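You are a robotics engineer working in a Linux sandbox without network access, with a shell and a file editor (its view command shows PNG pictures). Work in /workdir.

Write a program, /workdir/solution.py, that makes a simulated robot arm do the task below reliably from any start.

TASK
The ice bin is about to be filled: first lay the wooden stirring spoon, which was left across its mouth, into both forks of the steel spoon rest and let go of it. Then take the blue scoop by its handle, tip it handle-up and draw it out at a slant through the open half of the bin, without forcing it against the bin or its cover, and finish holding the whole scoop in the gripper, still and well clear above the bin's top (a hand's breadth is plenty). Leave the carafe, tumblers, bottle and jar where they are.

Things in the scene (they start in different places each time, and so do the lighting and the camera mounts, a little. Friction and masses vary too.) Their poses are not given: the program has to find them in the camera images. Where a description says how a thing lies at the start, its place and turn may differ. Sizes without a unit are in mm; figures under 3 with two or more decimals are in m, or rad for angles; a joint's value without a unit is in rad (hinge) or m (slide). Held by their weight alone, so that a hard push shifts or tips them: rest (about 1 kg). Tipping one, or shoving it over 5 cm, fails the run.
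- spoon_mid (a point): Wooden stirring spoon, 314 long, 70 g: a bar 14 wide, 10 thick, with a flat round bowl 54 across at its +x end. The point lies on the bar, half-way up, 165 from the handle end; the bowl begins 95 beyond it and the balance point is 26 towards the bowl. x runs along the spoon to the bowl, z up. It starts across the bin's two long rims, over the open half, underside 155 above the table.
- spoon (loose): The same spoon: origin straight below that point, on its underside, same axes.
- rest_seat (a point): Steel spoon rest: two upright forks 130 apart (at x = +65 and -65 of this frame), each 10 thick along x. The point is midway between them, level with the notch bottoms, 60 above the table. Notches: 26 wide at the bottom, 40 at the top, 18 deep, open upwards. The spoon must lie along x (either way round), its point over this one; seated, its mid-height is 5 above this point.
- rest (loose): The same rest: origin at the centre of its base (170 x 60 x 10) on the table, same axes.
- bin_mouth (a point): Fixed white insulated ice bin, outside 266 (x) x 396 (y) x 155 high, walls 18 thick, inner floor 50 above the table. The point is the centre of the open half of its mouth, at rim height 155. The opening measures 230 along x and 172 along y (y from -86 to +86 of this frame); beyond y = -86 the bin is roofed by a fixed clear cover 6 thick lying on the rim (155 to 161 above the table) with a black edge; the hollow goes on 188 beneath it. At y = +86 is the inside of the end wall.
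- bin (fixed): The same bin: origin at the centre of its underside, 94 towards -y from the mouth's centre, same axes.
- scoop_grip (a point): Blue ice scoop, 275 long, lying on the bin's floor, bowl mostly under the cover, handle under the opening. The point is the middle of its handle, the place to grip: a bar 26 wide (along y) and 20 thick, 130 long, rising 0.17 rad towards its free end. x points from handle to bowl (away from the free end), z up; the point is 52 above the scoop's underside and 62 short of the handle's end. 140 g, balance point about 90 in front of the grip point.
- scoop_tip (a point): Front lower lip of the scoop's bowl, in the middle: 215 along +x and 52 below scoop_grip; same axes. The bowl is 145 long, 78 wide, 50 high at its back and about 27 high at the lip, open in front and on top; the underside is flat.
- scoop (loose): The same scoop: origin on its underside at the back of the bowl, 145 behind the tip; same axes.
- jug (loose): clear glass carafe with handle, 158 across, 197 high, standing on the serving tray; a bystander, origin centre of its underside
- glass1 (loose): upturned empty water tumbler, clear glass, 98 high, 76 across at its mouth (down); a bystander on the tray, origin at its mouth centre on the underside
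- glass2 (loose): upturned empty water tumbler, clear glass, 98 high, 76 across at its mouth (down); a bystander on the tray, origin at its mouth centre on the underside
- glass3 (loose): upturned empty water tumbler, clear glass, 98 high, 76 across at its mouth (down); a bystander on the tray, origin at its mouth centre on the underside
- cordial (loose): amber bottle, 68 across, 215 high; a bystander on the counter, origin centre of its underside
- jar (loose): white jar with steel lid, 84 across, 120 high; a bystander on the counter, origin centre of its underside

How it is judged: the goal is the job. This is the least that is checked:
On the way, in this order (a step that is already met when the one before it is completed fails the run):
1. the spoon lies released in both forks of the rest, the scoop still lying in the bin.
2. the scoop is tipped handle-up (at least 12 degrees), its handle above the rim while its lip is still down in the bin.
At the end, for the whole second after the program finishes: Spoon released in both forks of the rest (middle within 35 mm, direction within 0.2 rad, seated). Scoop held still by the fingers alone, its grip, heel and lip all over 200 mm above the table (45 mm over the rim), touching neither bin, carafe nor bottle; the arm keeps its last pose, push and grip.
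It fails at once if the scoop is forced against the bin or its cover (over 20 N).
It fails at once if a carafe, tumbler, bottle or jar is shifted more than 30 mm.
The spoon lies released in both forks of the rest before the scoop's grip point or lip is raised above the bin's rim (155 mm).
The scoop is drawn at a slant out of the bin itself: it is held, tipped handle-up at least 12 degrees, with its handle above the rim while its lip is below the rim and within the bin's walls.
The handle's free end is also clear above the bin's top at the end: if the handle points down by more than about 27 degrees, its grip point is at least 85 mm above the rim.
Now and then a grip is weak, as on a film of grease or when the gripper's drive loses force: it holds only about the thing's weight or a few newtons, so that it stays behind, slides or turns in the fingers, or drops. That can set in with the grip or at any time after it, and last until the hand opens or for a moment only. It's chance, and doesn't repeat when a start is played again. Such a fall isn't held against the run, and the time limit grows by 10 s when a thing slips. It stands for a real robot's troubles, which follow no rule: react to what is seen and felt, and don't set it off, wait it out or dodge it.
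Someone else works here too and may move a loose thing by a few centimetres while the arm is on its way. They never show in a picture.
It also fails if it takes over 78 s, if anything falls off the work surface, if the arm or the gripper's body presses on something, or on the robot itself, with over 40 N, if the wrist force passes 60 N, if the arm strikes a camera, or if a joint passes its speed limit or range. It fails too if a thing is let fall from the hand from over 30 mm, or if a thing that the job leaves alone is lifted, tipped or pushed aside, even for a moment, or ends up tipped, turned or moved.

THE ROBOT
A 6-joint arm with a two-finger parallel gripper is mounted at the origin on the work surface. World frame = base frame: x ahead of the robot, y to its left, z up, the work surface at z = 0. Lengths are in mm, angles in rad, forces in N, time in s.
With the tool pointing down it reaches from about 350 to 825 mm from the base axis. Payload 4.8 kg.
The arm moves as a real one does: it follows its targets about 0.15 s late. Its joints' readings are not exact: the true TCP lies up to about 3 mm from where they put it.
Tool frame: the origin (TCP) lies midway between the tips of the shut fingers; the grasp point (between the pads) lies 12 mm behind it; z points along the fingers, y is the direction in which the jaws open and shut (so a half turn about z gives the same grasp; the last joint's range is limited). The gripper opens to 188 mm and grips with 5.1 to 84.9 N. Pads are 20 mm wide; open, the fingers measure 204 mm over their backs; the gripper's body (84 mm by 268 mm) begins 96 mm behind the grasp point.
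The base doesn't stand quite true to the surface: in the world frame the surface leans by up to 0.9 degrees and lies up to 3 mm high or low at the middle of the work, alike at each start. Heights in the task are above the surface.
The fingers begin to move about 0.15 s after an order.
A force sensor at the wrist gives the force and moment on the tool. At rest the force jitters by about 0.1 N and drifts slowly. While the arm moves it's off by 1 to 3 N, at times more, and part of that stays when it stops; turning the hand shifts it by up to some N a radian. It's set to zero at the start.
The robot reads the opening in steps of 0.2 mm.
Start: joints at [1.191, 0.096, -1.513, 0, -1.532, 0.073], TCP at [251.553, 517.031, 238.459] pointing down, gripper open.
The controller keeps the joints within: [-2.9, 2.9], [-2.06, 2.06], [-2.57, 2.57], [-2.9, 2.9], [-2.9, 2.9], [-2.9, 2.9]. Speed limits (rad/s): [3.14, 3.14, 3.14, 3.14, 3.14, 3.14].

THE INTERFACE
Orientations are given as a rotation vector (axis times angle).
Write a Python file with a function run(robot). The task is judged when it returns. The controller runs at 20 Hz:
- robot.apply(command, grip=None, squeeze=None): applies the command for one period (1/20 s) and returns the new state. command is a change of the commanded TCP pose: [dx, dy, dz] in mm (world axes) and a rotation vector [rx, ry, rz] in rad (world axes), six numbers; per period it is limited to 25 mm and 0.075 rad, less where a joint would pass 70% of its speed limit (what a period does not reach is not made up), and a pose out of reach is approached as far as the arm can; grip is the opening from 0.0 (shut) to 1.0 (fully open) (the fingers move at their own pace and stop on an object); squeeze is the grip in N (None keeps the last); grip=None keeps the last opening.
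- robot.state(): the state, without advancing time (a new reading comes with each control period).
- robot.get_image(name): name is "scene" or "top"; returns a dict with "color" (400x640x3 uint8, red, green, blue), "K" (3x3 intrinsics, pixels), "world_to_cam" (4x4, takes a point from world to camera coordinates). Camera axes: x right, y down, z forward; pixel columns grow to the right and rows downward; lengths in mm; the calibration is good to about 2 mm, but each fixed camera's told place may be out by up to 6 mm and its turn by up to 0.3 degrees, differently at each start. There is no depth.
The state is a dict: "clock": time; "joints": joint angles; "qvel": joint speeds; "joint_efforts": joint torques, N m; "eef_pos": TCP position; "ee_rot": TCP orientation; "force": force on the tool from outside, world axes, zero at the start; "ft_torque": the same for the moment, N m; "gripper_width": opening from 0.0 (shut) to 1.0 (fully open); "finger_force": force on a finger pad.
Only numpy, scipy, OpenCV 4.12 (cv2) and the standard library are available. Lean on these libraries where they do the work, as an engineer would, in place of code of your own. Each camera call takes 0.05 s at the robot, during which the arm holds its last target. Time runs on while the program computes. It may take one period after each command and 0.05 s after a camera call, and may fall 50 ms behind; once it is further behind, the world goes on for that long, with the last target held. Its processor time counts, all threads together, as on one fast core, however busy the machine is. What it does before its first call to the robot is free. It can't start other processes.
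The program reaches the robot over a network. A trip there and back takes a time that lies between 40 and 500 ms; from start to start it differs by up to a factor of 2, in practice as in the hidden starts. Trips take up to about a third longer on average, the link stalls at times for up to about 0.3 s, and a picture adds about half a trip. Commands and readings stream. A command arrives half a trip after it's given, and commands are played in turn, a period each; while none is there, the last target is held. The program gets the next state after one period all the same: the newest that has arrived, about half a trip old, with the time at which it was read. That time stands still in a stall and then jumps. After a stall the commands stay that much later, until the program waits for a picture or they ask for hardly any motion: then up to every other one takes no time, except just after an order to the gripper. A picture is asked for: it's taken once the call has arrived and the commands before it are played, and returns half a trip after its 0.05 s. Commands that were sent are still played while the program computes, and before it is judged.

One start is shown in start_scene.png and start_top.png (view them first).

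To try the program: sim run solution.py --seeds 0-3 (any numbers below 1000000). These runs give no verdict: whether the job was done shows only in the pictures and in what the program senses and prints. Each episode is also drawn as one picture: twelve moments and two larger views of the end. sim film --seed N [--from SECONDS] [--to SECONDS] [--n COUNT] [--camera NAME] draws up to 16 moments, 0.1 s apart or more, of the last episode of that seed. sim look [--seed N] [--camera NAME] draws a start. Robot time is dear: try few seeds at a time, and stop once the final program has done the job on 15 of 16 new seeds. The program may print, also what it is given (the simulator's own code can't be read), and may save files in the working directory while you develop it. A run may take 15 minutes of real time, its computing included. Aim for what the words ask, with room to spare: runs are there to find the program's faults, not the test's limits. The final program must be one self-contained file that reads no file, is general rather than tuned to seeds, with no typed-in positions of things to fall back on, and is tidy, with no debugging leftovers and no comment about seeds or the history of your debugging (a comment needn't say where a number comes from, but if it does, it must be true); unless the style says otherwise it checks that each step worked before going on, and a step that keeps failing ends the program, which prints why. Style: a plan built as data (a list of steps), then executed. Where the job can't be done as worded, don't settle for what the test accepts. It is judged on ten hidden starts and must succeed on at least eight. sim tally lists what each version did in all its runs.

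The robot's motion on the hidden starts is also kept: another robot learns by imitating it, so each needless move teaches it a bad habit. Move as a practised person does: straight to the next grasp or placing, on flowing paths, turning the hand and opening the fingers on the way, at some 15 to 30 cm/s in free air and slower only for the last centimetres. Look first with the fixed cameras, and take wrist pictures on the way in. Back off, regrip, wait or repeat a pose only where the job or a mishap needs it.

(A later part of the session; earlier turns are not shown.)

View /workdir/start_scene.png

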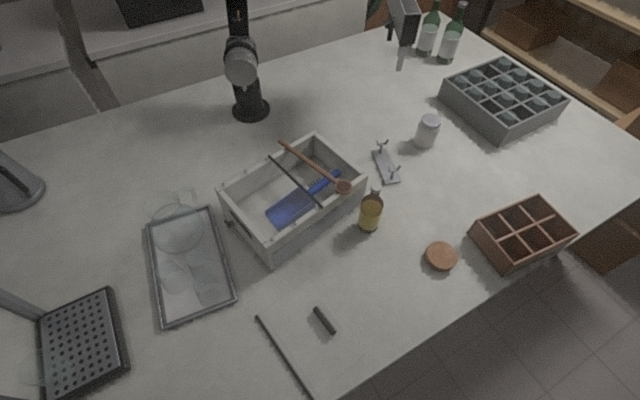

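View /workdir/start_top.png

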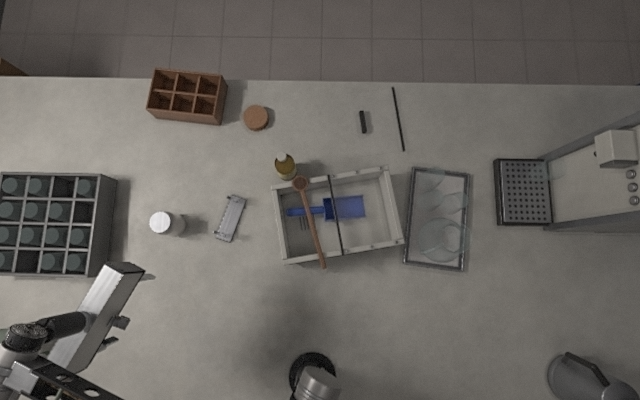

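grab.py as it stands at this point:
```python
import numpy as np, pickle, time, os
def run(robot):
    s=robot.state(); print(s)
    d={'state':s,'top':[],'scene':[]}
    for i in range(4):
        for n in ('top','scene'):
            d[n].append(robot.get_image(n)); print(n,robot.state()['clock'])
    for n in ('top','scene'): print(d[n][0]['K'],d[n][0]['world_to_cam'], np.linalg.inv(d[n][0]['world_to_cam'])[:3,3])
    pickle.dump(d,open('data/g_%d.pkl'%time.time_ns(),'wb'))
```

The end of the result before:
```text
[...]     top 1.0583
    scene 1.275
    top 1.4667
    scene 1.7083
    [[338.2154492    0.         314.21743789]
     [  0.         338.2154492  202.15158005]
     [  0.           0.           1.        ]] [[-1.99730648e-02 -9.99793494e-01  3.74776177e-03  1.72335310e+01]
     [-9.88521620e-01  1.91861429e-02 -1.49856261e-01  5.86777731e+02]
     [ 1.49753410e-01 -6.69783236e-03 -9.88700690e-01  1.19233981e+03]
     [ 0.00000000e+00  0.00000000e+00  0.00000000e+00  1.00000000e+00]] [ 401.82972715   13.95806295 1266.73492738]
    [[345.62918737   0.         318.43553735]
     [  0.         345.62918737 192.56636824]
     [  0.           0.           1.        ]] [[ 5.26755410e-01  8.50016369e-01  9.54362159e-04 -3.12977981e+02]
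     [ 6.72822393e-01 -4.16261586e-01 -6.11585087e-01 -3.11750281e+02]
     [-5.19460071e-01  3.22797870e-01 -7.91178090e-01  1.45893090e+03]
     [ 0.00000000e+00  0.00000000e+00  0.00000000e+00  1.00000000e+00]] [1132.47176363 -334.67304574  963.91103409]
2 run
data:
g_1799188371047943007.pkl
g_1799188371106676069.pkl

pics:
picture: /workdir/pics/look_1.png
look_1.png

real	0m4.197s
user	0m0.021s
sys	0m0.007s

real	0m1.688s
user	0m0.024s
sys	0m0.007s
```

```bash
cd /workdir; sed -i 's/range(4)/range(2)/' grab.py; for s in 2 3 4 5 6 7 8 9 10 11; do sim run grab.py --seeds $s | grep -E "seed|^ *(top|scene)" | tr '\n' ' '; echo; done; i=0; for f in $(ls data/g_*); do mv $f data/s$i.pkl; i=$((i+1)); done
cat > v.py <<'E'
import pickle,cv2,numpy as np
for cam,(x0,y0) in (('top',(130,90)),('scene',(160,70))):
    ims=[]
    for i in range(12):
        d=pickle.load(open(f'data/s{i}.pkl','rb'))
        im=d[cam][0]['color'][y0:y0+220,x0:x0+330,::-1]
        ims.append(cv2.resize(im,None,fx=2,fy=2,interpolation=cv2.INTER_CUBIC))
    cv2.imwrite(f'pics/all_{cam}.png',np.vstack([np.hstack(ims[i:i+3]) for i in range(0,12,3)]))
E
python3 v.py; python3 -c "
import cv2;print(cv2.imread('pics/look_1.png').shape)"
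```

View /workdir/pics/all_top.png

View /workdir/pics/all_scene.png

```text
seed 2: ran (2.09 s)     top 0.225     scene 0.4     top 0.5833     scene 0.75 
seed 3: ran (2.07 s)     top 0.15     scene 0.35     top 0.5417     scene 0.725 
seed 4: ran (2.04 s)     top 0.1333     scene 0.325     top 0.5167     scene 0.7 
seed 5: ran (2.21 s)     top 0.1167     scene 0.4833     top 0.6667     scene 0.8667 
seed 6: ran (1.96 s)     top 0.125     scene 0.2917     top 0.4667     scene 0.625 
seed 7: ran (2.15 s)     top 0.15     scene 0.3667     top 0.5917     scene 0.7917 
seed 8: ran (2.16 s)     top 0.1667     scene 0.3833     top 0.6     scene 0.8 
seed 9: ran (1.9 s)     top 0.1167     scene 0.2667     top 0.425     scene 0.5667 
seed 10: ran (1.87 s)     top 0.1167     scene 0.2583     top 0.4083     scene 0.55 
seed 11: ran (2.07 s)     top 0.1333     scene 0.325     top 0.5167     scene 0.7333 
(400, 640, 3)
```

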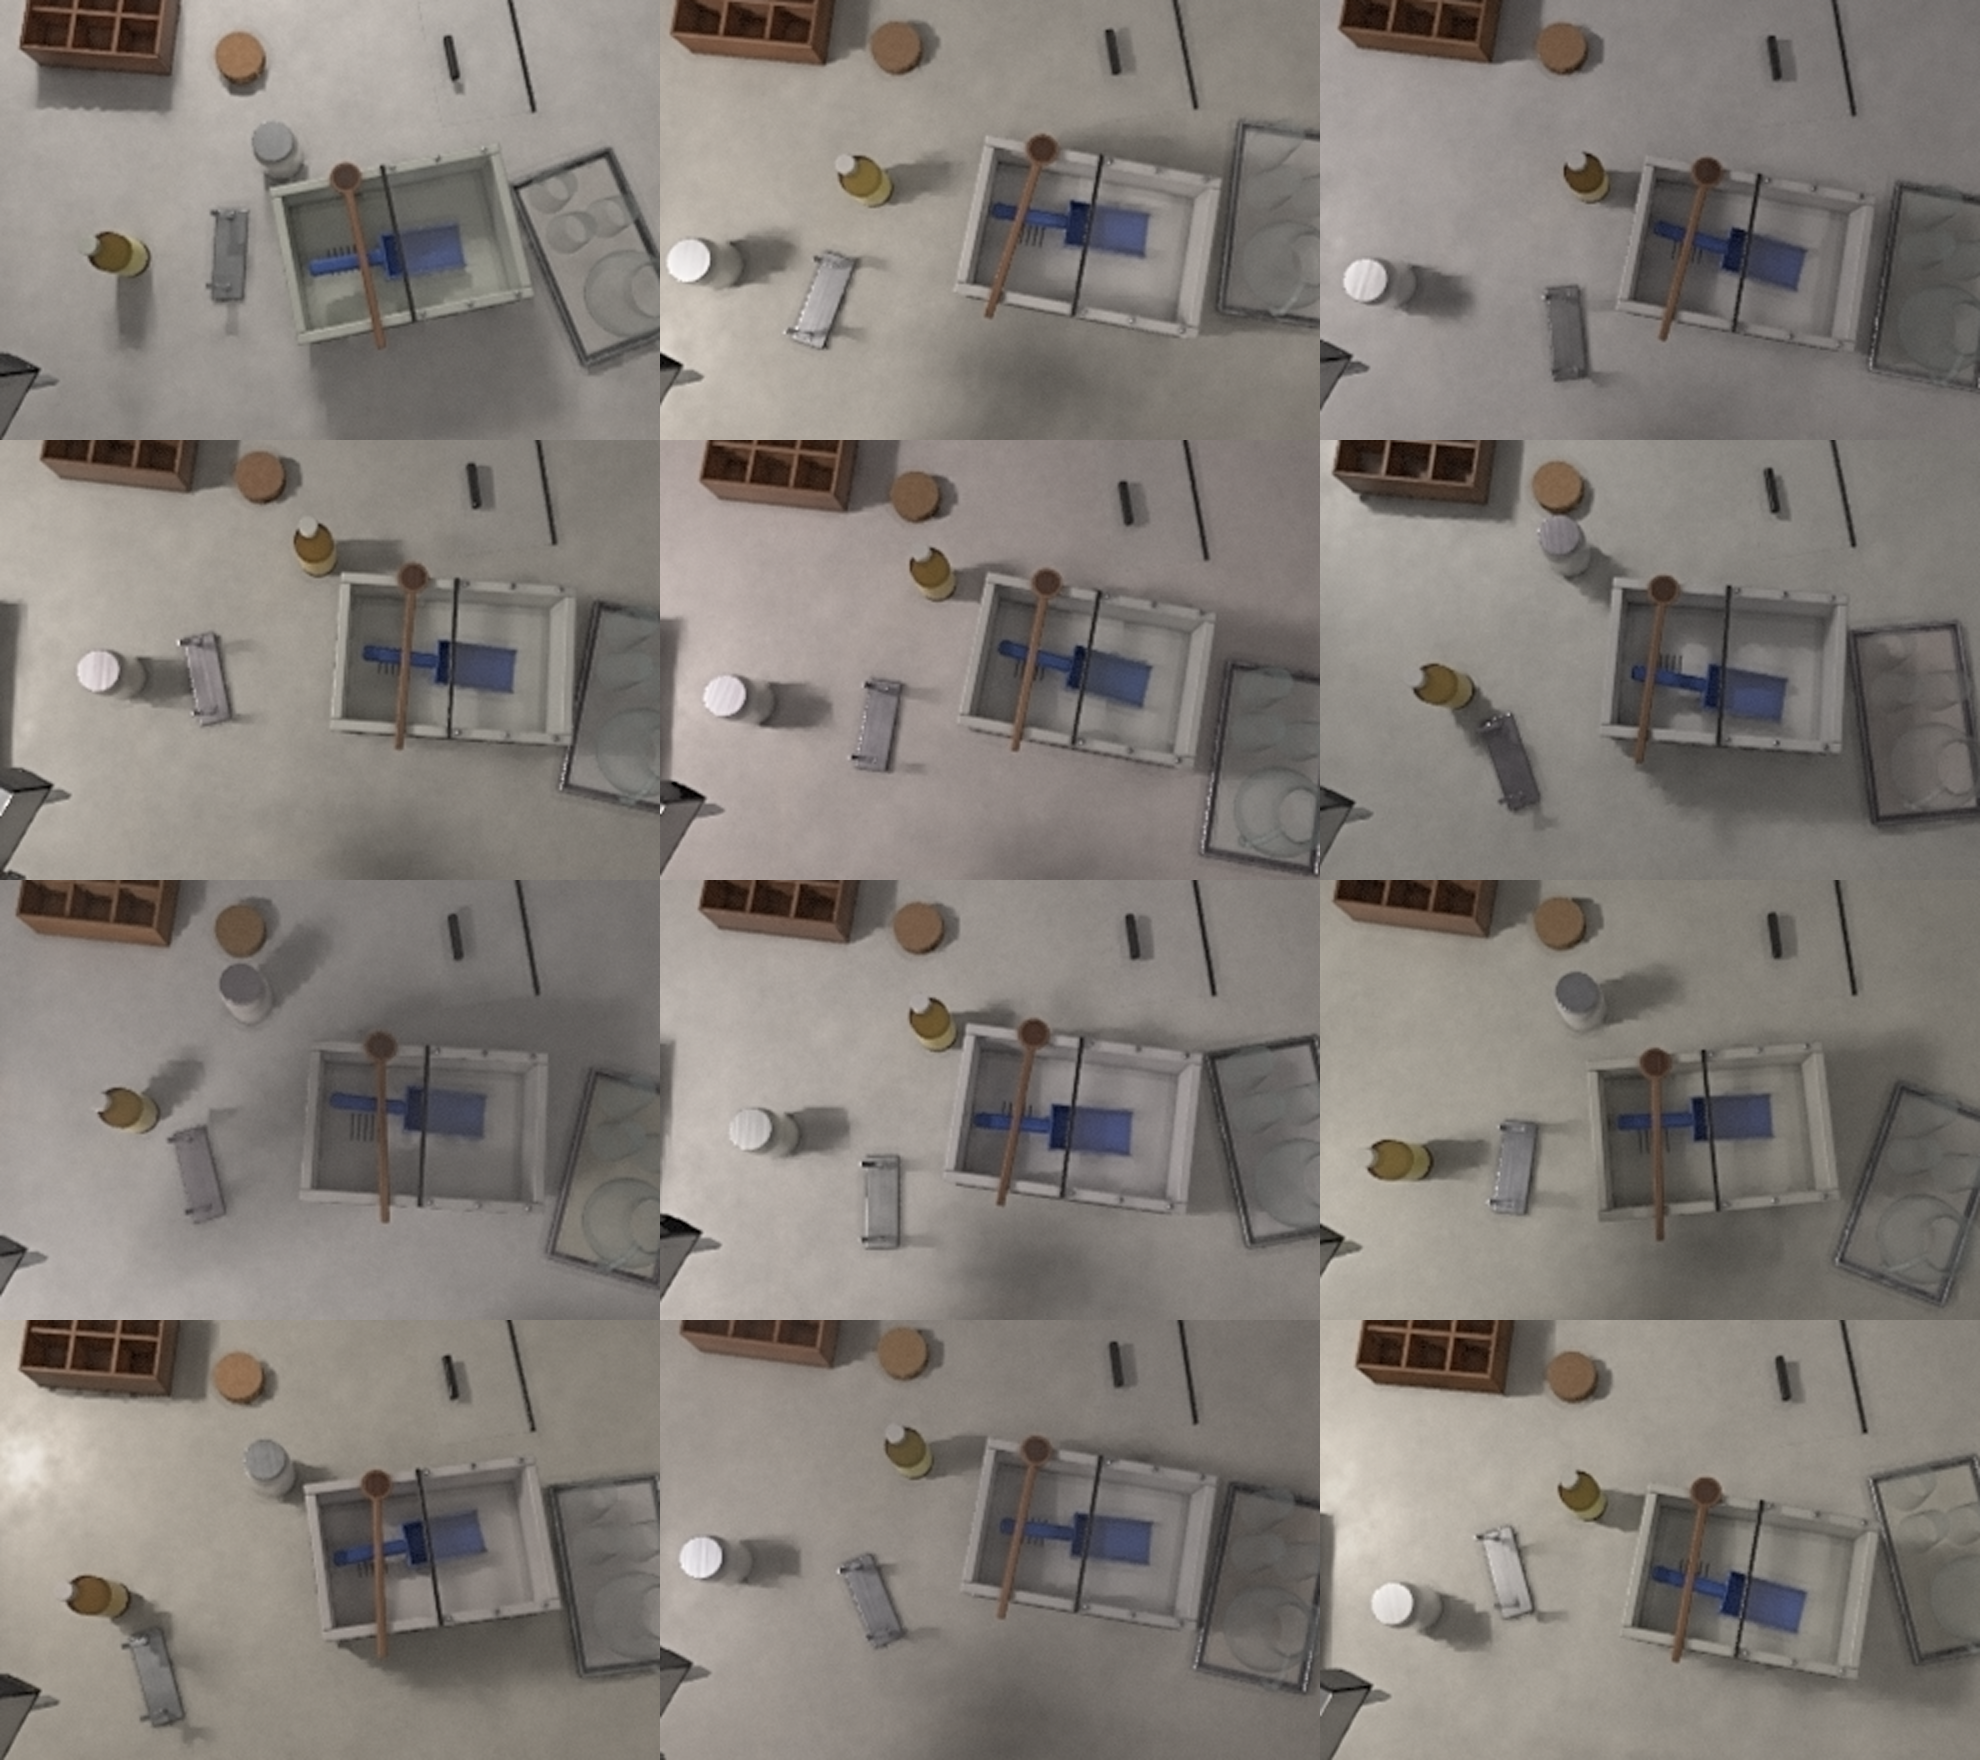

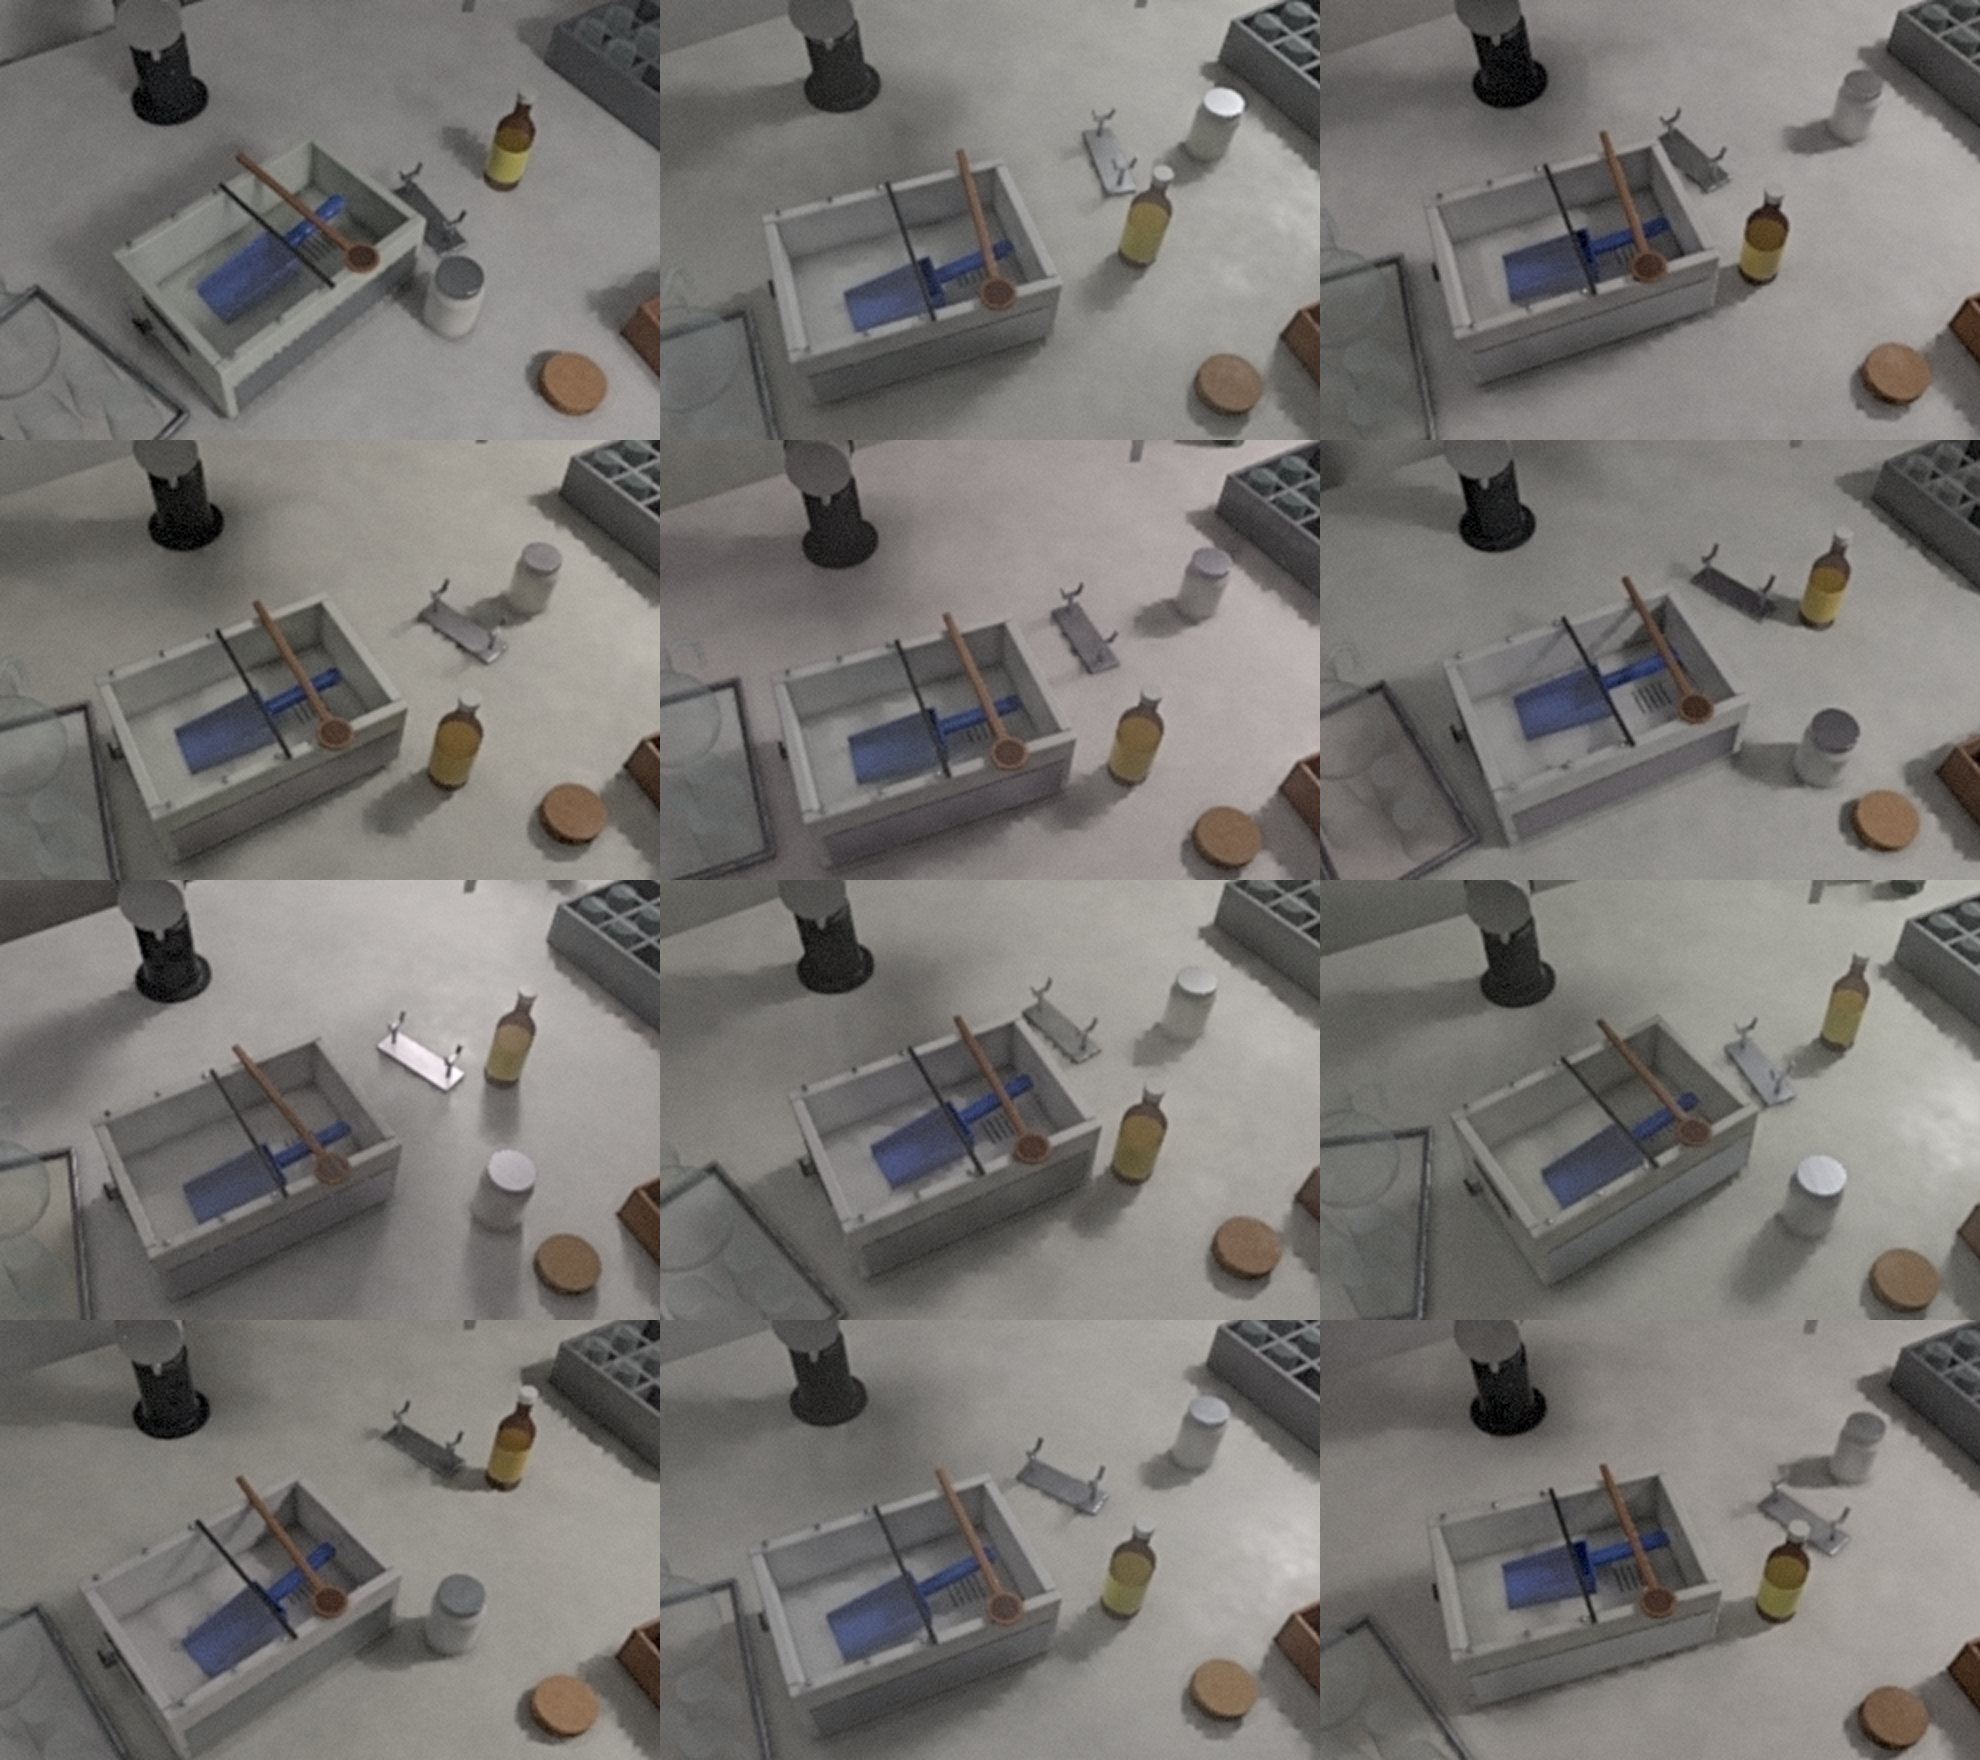

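```bash
cd /workdir; cat > v2.py <<'E'
import pickle,cv2,numpy as np
T=[(228,255),(160,298),(246,332),(205,238),(217,285),(190,322),(197,293),(220,322),(193,288),(157,357),(210,280),(186,250)]
rows=[];ims=[]
for i in range(12):
    d=pickle.load(open(f'data/s{i}.pkl','rb'))
    c=d['top'][0]; u=np.array([130+T[i][0]/2,90+T[i][1]/2,1]); M=np.linalg.inv(c['world_to_cam']); r=M[:3,:3]@np.linalg.inv(c['K'])@u
    p=M[:3,3]+r*(10-M[2,3])/r[2]; print(i,p.round())
    for cam in('top','scene'):
        c=d[cam][0]; q=c['K']@(c['world_to_cam']@np.r_[p[:2],30,1])[:3]; q=(q[:2]/q[2]).astype(int)
        im=c['color'][q[1]-35:q[1]+35,q[0]-32:q[0]+32,::-1]
        ims.append(cv2.resize(cv2.convertScaleAbs(im,alpha=1.4),None,fx=5,fy=5,interpolation=cv2.INTER_CUBIC))
cv2.imwrite('pics/a.png',np.vstack([np.hstack(ims[i:i+6]) for i in range(0,24,6)]))
d=pickle.load(open(f'data/s3.pkl','rb'))
a=np.mean([x['color'] for x in d['top']],0)[140:260,280:440,::-1];b=np.mean([x['color'] for x in d['scene']],0)[140:290,205:365,::-1]
cv2.imwrite('pics/b.png',cv2.resize(np.vstack([a,b])*1.4,None,fx=6,fy=6,interpolation=cv2.INTER_CUBIC))
print((d['top'][0]['color'].astype(float)-d['top'][1]['color']).std((0,1))/1.41,(d['scene'][0]['color'].astype(float)-d['scene'][1]['color']).std((0,1))/1.41)
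E
python3 v2.py
```

View /workdir/pics/a.png

View /workdir/pics/b.png

```text
0 [539. 268.  10.]
1 [463. 369.  10.]
2 [395. 212.  10.]
3 [540. 323.  10.]
4 [479. 292.  10.]
5 [409. 319.  10.]
6 [465. 301.  10.]
7 [404. 281.  10.]
8 [465. 300.  10.]
9 [368. 390.  10.]
10 [456. 279.  10.]
11 [543. 358.  10.]
[1.65098142 1.65391798 1.65130344] [2.91848644 2.91828585 2.9041343 ]
[ WARN:0@0.142] global loadsave.cpp:1063 imwrite_ Unsupported depth image for selected encoder is fallbacked to CV_8U.
```

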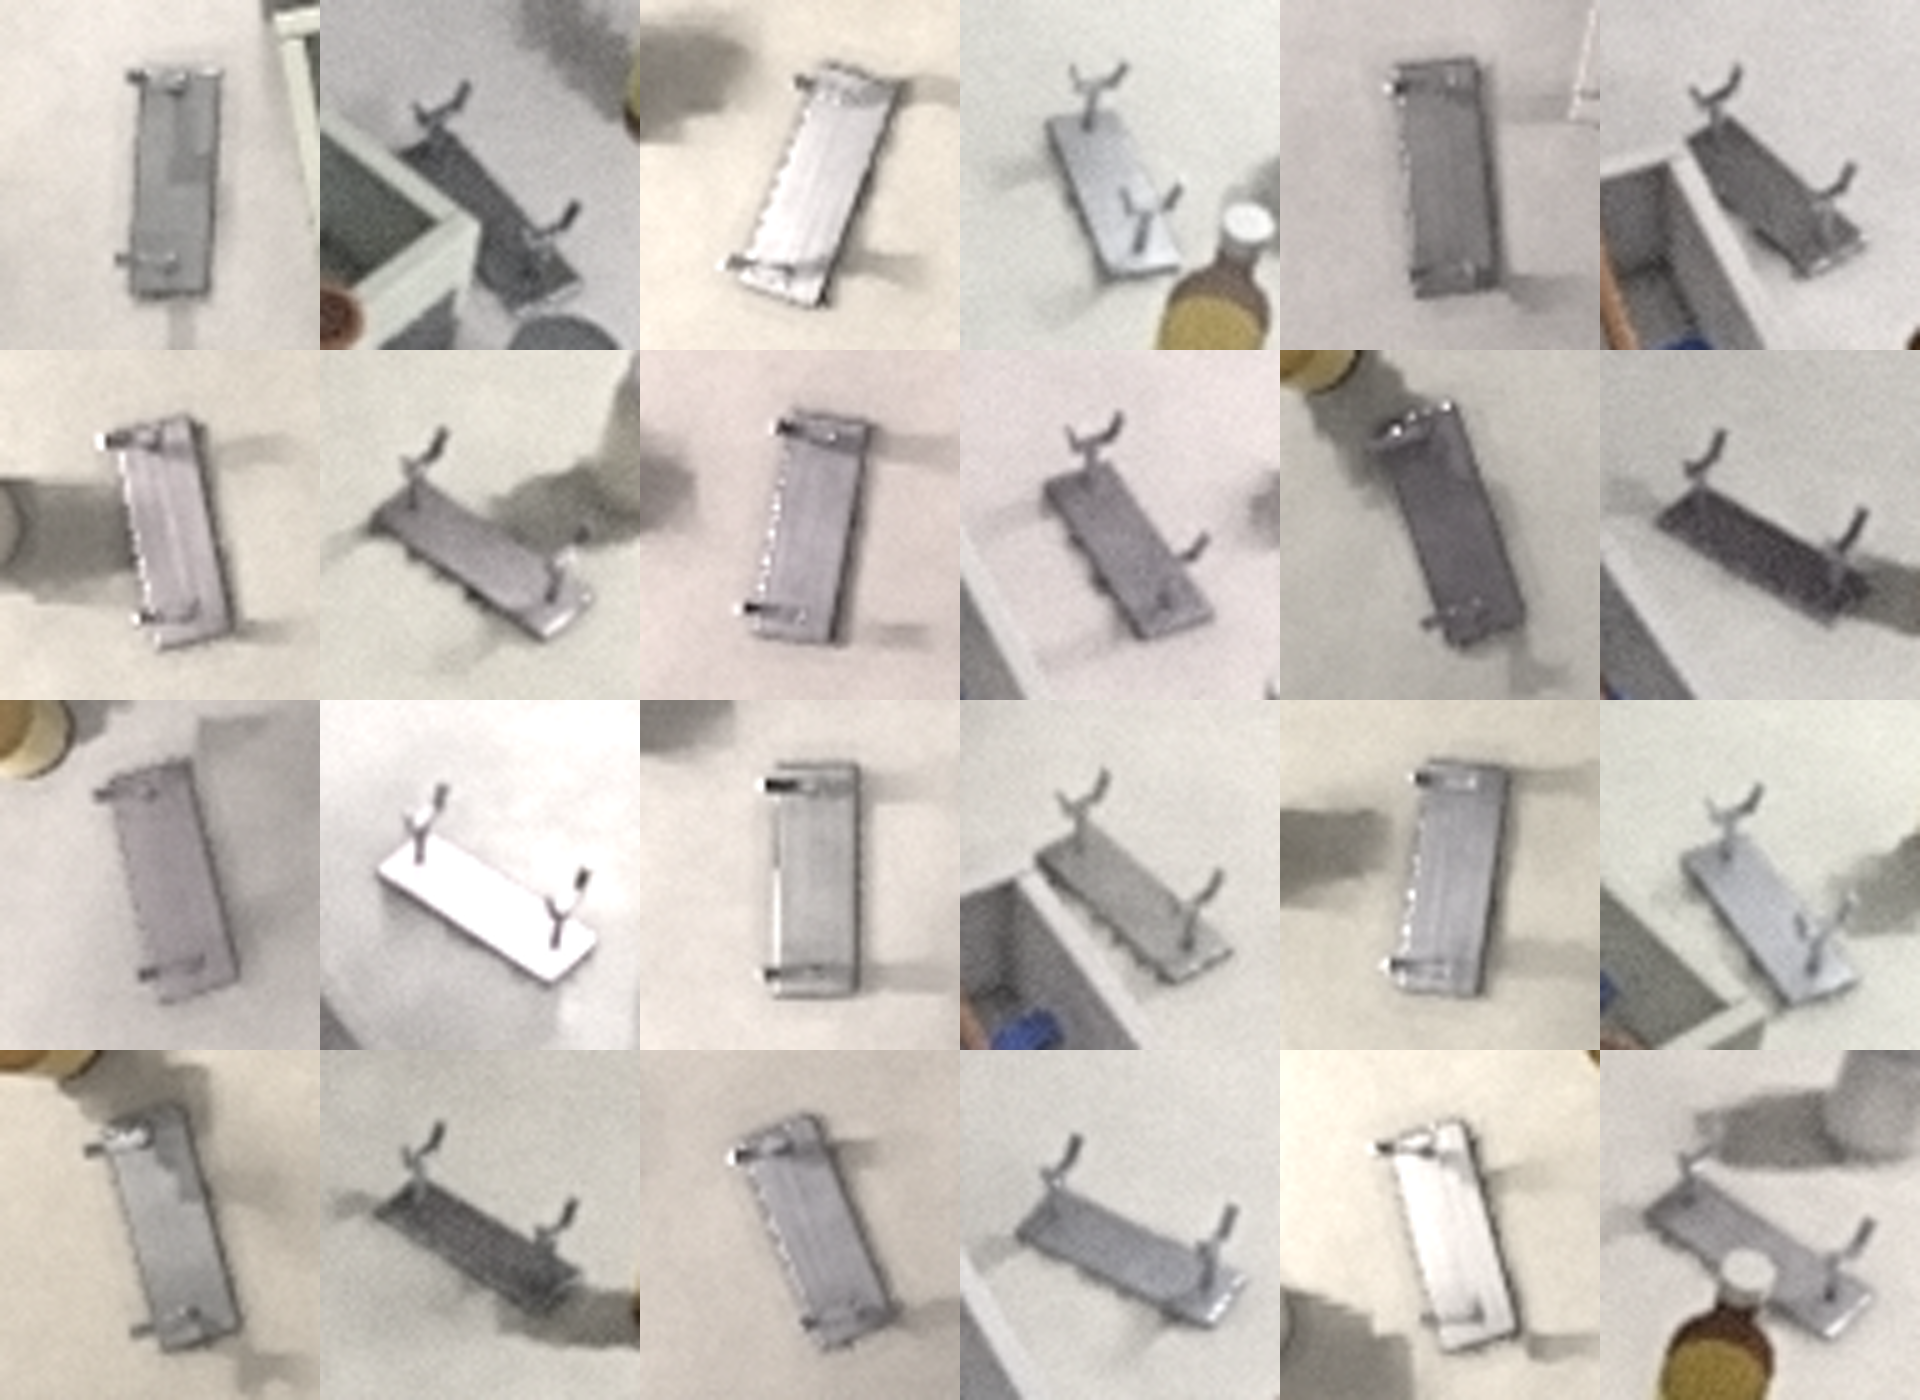

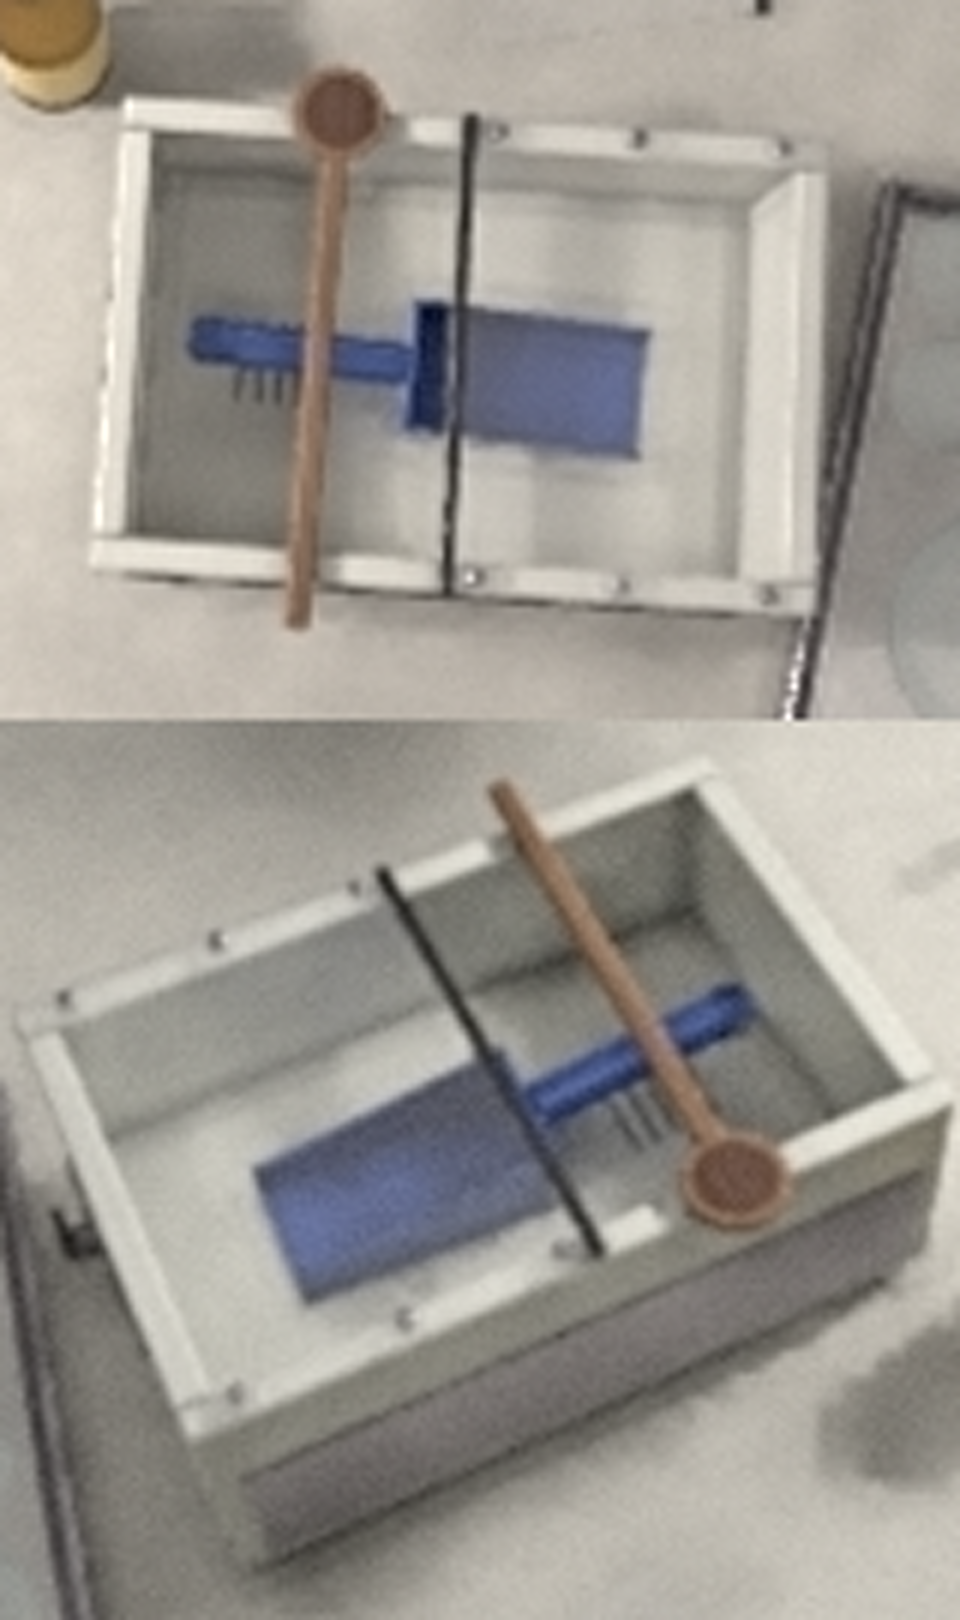

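```bash
cd /workdir; cat > probe.py <<'E'
import numpy as np, pickle
from scipy.spatial.transform import Rotation as Ro
def run(robot):
    s=robot.state(); P=[s['eef_pos'].copy(),Ro.from_rotvec(s['ee_rot'])]; log=[]; ims=[]
    def step(p,R,**k):
        s=robot.apply(np.r_[p-P[0],(R*P[1].inv()).as_rotvec()],**k); P[0]=np.array(p,float);P[1]=R; log.append((P[0],R.as_rotvec(),s)); return s
    def go(p,R,**k):
        p0,R0=P; w=(R*R0.inv()).as_rotvec(); n=int(20*max(np.linalg.norm(p-p0)/200,np.linalg.norm(w)/.7,.4))
        for t in np.linspace(0,1,n+1)[1:]:
            u=t*t*(3-2*t); step(p0+u*(p-p0),Ro.from_rotvec(w*u)*R0,**k)
    def hold(n,**k):
        for i in range(n): s=step(*P,**k)
        return s
    def D(y,pitch=0): return Ro.from_euler('ZYX',[y,pitch,np.pi])
    def pic(): ims.append((robot.get_image('top'),robot.get_image('scene'),robot.state()))
    def touch(x,y,yaw):
        go(np.array([x,y,240.]),D(yaw),grip=0); go(np.array([x,y,14.]),D(yaw)); f0=hold(8)['force'][2]
        for i in range(80):
            s=step(P[0]-[0,0,.4],P[1])
            if s['force'][2]-f0>3: break
        print(x,y,s['eef_pos'],P[0],s['force'][2]-f0); s=hold(5); print('  ',s['eef_pos'],s['force'][2]-f0)
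        go(np.array([x,y,240.]),D(yaw))
    touch(350,400,0); touch(700,380,0); touch(790,-50,0); touch(300,-330,0)
    go(np.array([750,-120,560.]),D(-.5),grip=.25); hold(12); pic()
    go(np.array([750,-120,560.]),D(1.07),grip=.25); hold(8); pic()
    go(np.array([560,50,350.]),D(1.57,-.6)); hold(12); pic()
    pickle.dump((log,ims),open('data/probe.pkl','wb'))
E
sim run probe.py --seeds 0; python3 - <<'E'
import pickle,cv2,numpy as np
log,ims=pickle.load(open('data/probe.pkl','rb'))
cv2.imwrite('pics/a.png',cv2.resize(np.vstack([np.hstack([a['color'],b['color']]) for a,b,s in ims])[...,::-1],None,fx=1.5,fy=1.5,interpolation=cv2.INTER_CUBIC))
np.set_printoptions(precision=3,suppress=True,linewidth=200)
for i,(p,r,s) in enumerate(log):
    if (i<110 and i%2==0) or (i>len(log)-130 and i%4==0): print(i,s['clock'],p.round(1),s['eef_pos'].round(1),s['force'].round(1),s['ft_torque'],round(s['gripper_width']*188,1),round(s['finger_force'],1))
E
```

View /workdir/pics/a.png

```text
seed 0: stopped at 37.96 s: the arm or the gripper's body pressed on something with over 40 N (arm upper on bin_c1) (37.96 s)
  peaks (forces smoothed over 0.04 s; joint_speed as a share of its limit): {'wrist_N': 26.94, 'joint_speed': 0.65}
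  printed:
    350 400 [350.93969099 398.60349628  -3.83236969] [350.  400.   -6.8] 5.051451715537856
       [350.93582563 398.59904444  -3.88526634] 12.247515894796228
    700 380 [700.72457307 378.79566305  -3.69808637] [700.  380.   -7.6] 3.9746310915978236
       [700.71356418 378.78603561  -3.75440848] 8.560079418424936
    790 -50 [ 7.90828170e+02 -5.14931103e+01 -3.92343463e-01] [790. -50.  -4.] 3.309892720742311
       [ 7.90816100e+02 -5.14980006e+01 -4.47595735e-01] 7.850276930875717
    300 -330 [ 300.69317934 -331.53591436    1.72740251] [ 300.  -330.    -2.4] 4.118746752246258
       [ 300.70417382 -331.53896771    1.63610369] 17.980741217225134
seed 0 drawn, picture: /workdir/pics/film_13_0.png
1 run
Traceback (most recent call last):
  File "<stdin>", line 2, in <module>
FileNotFoundError: [Errno 2] No such file or directory: 'data/probe.pkl'
```

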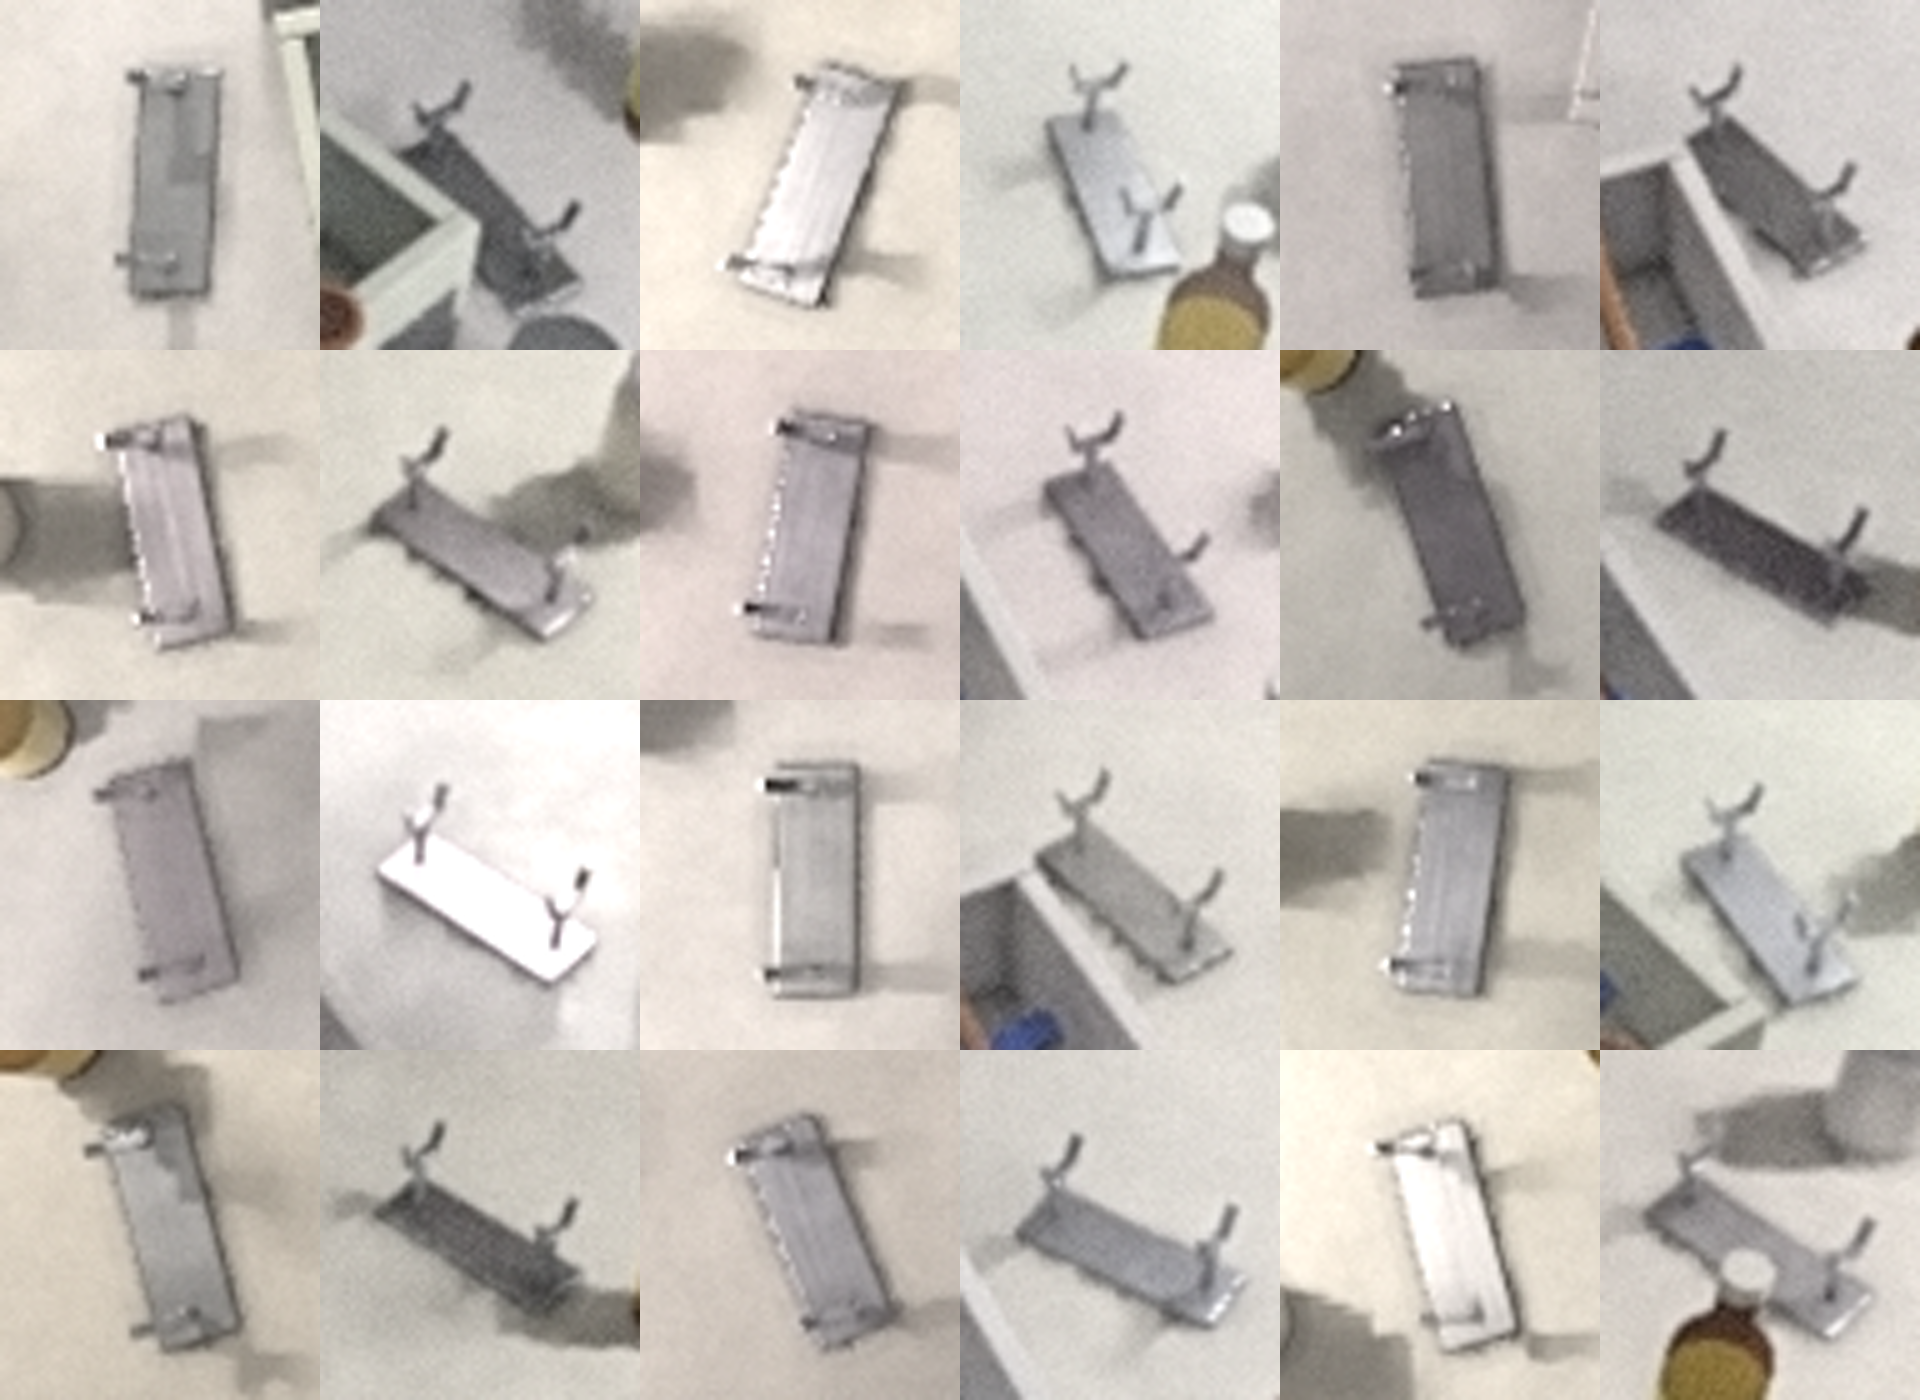

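View /workdir/pics/film_13_0.png

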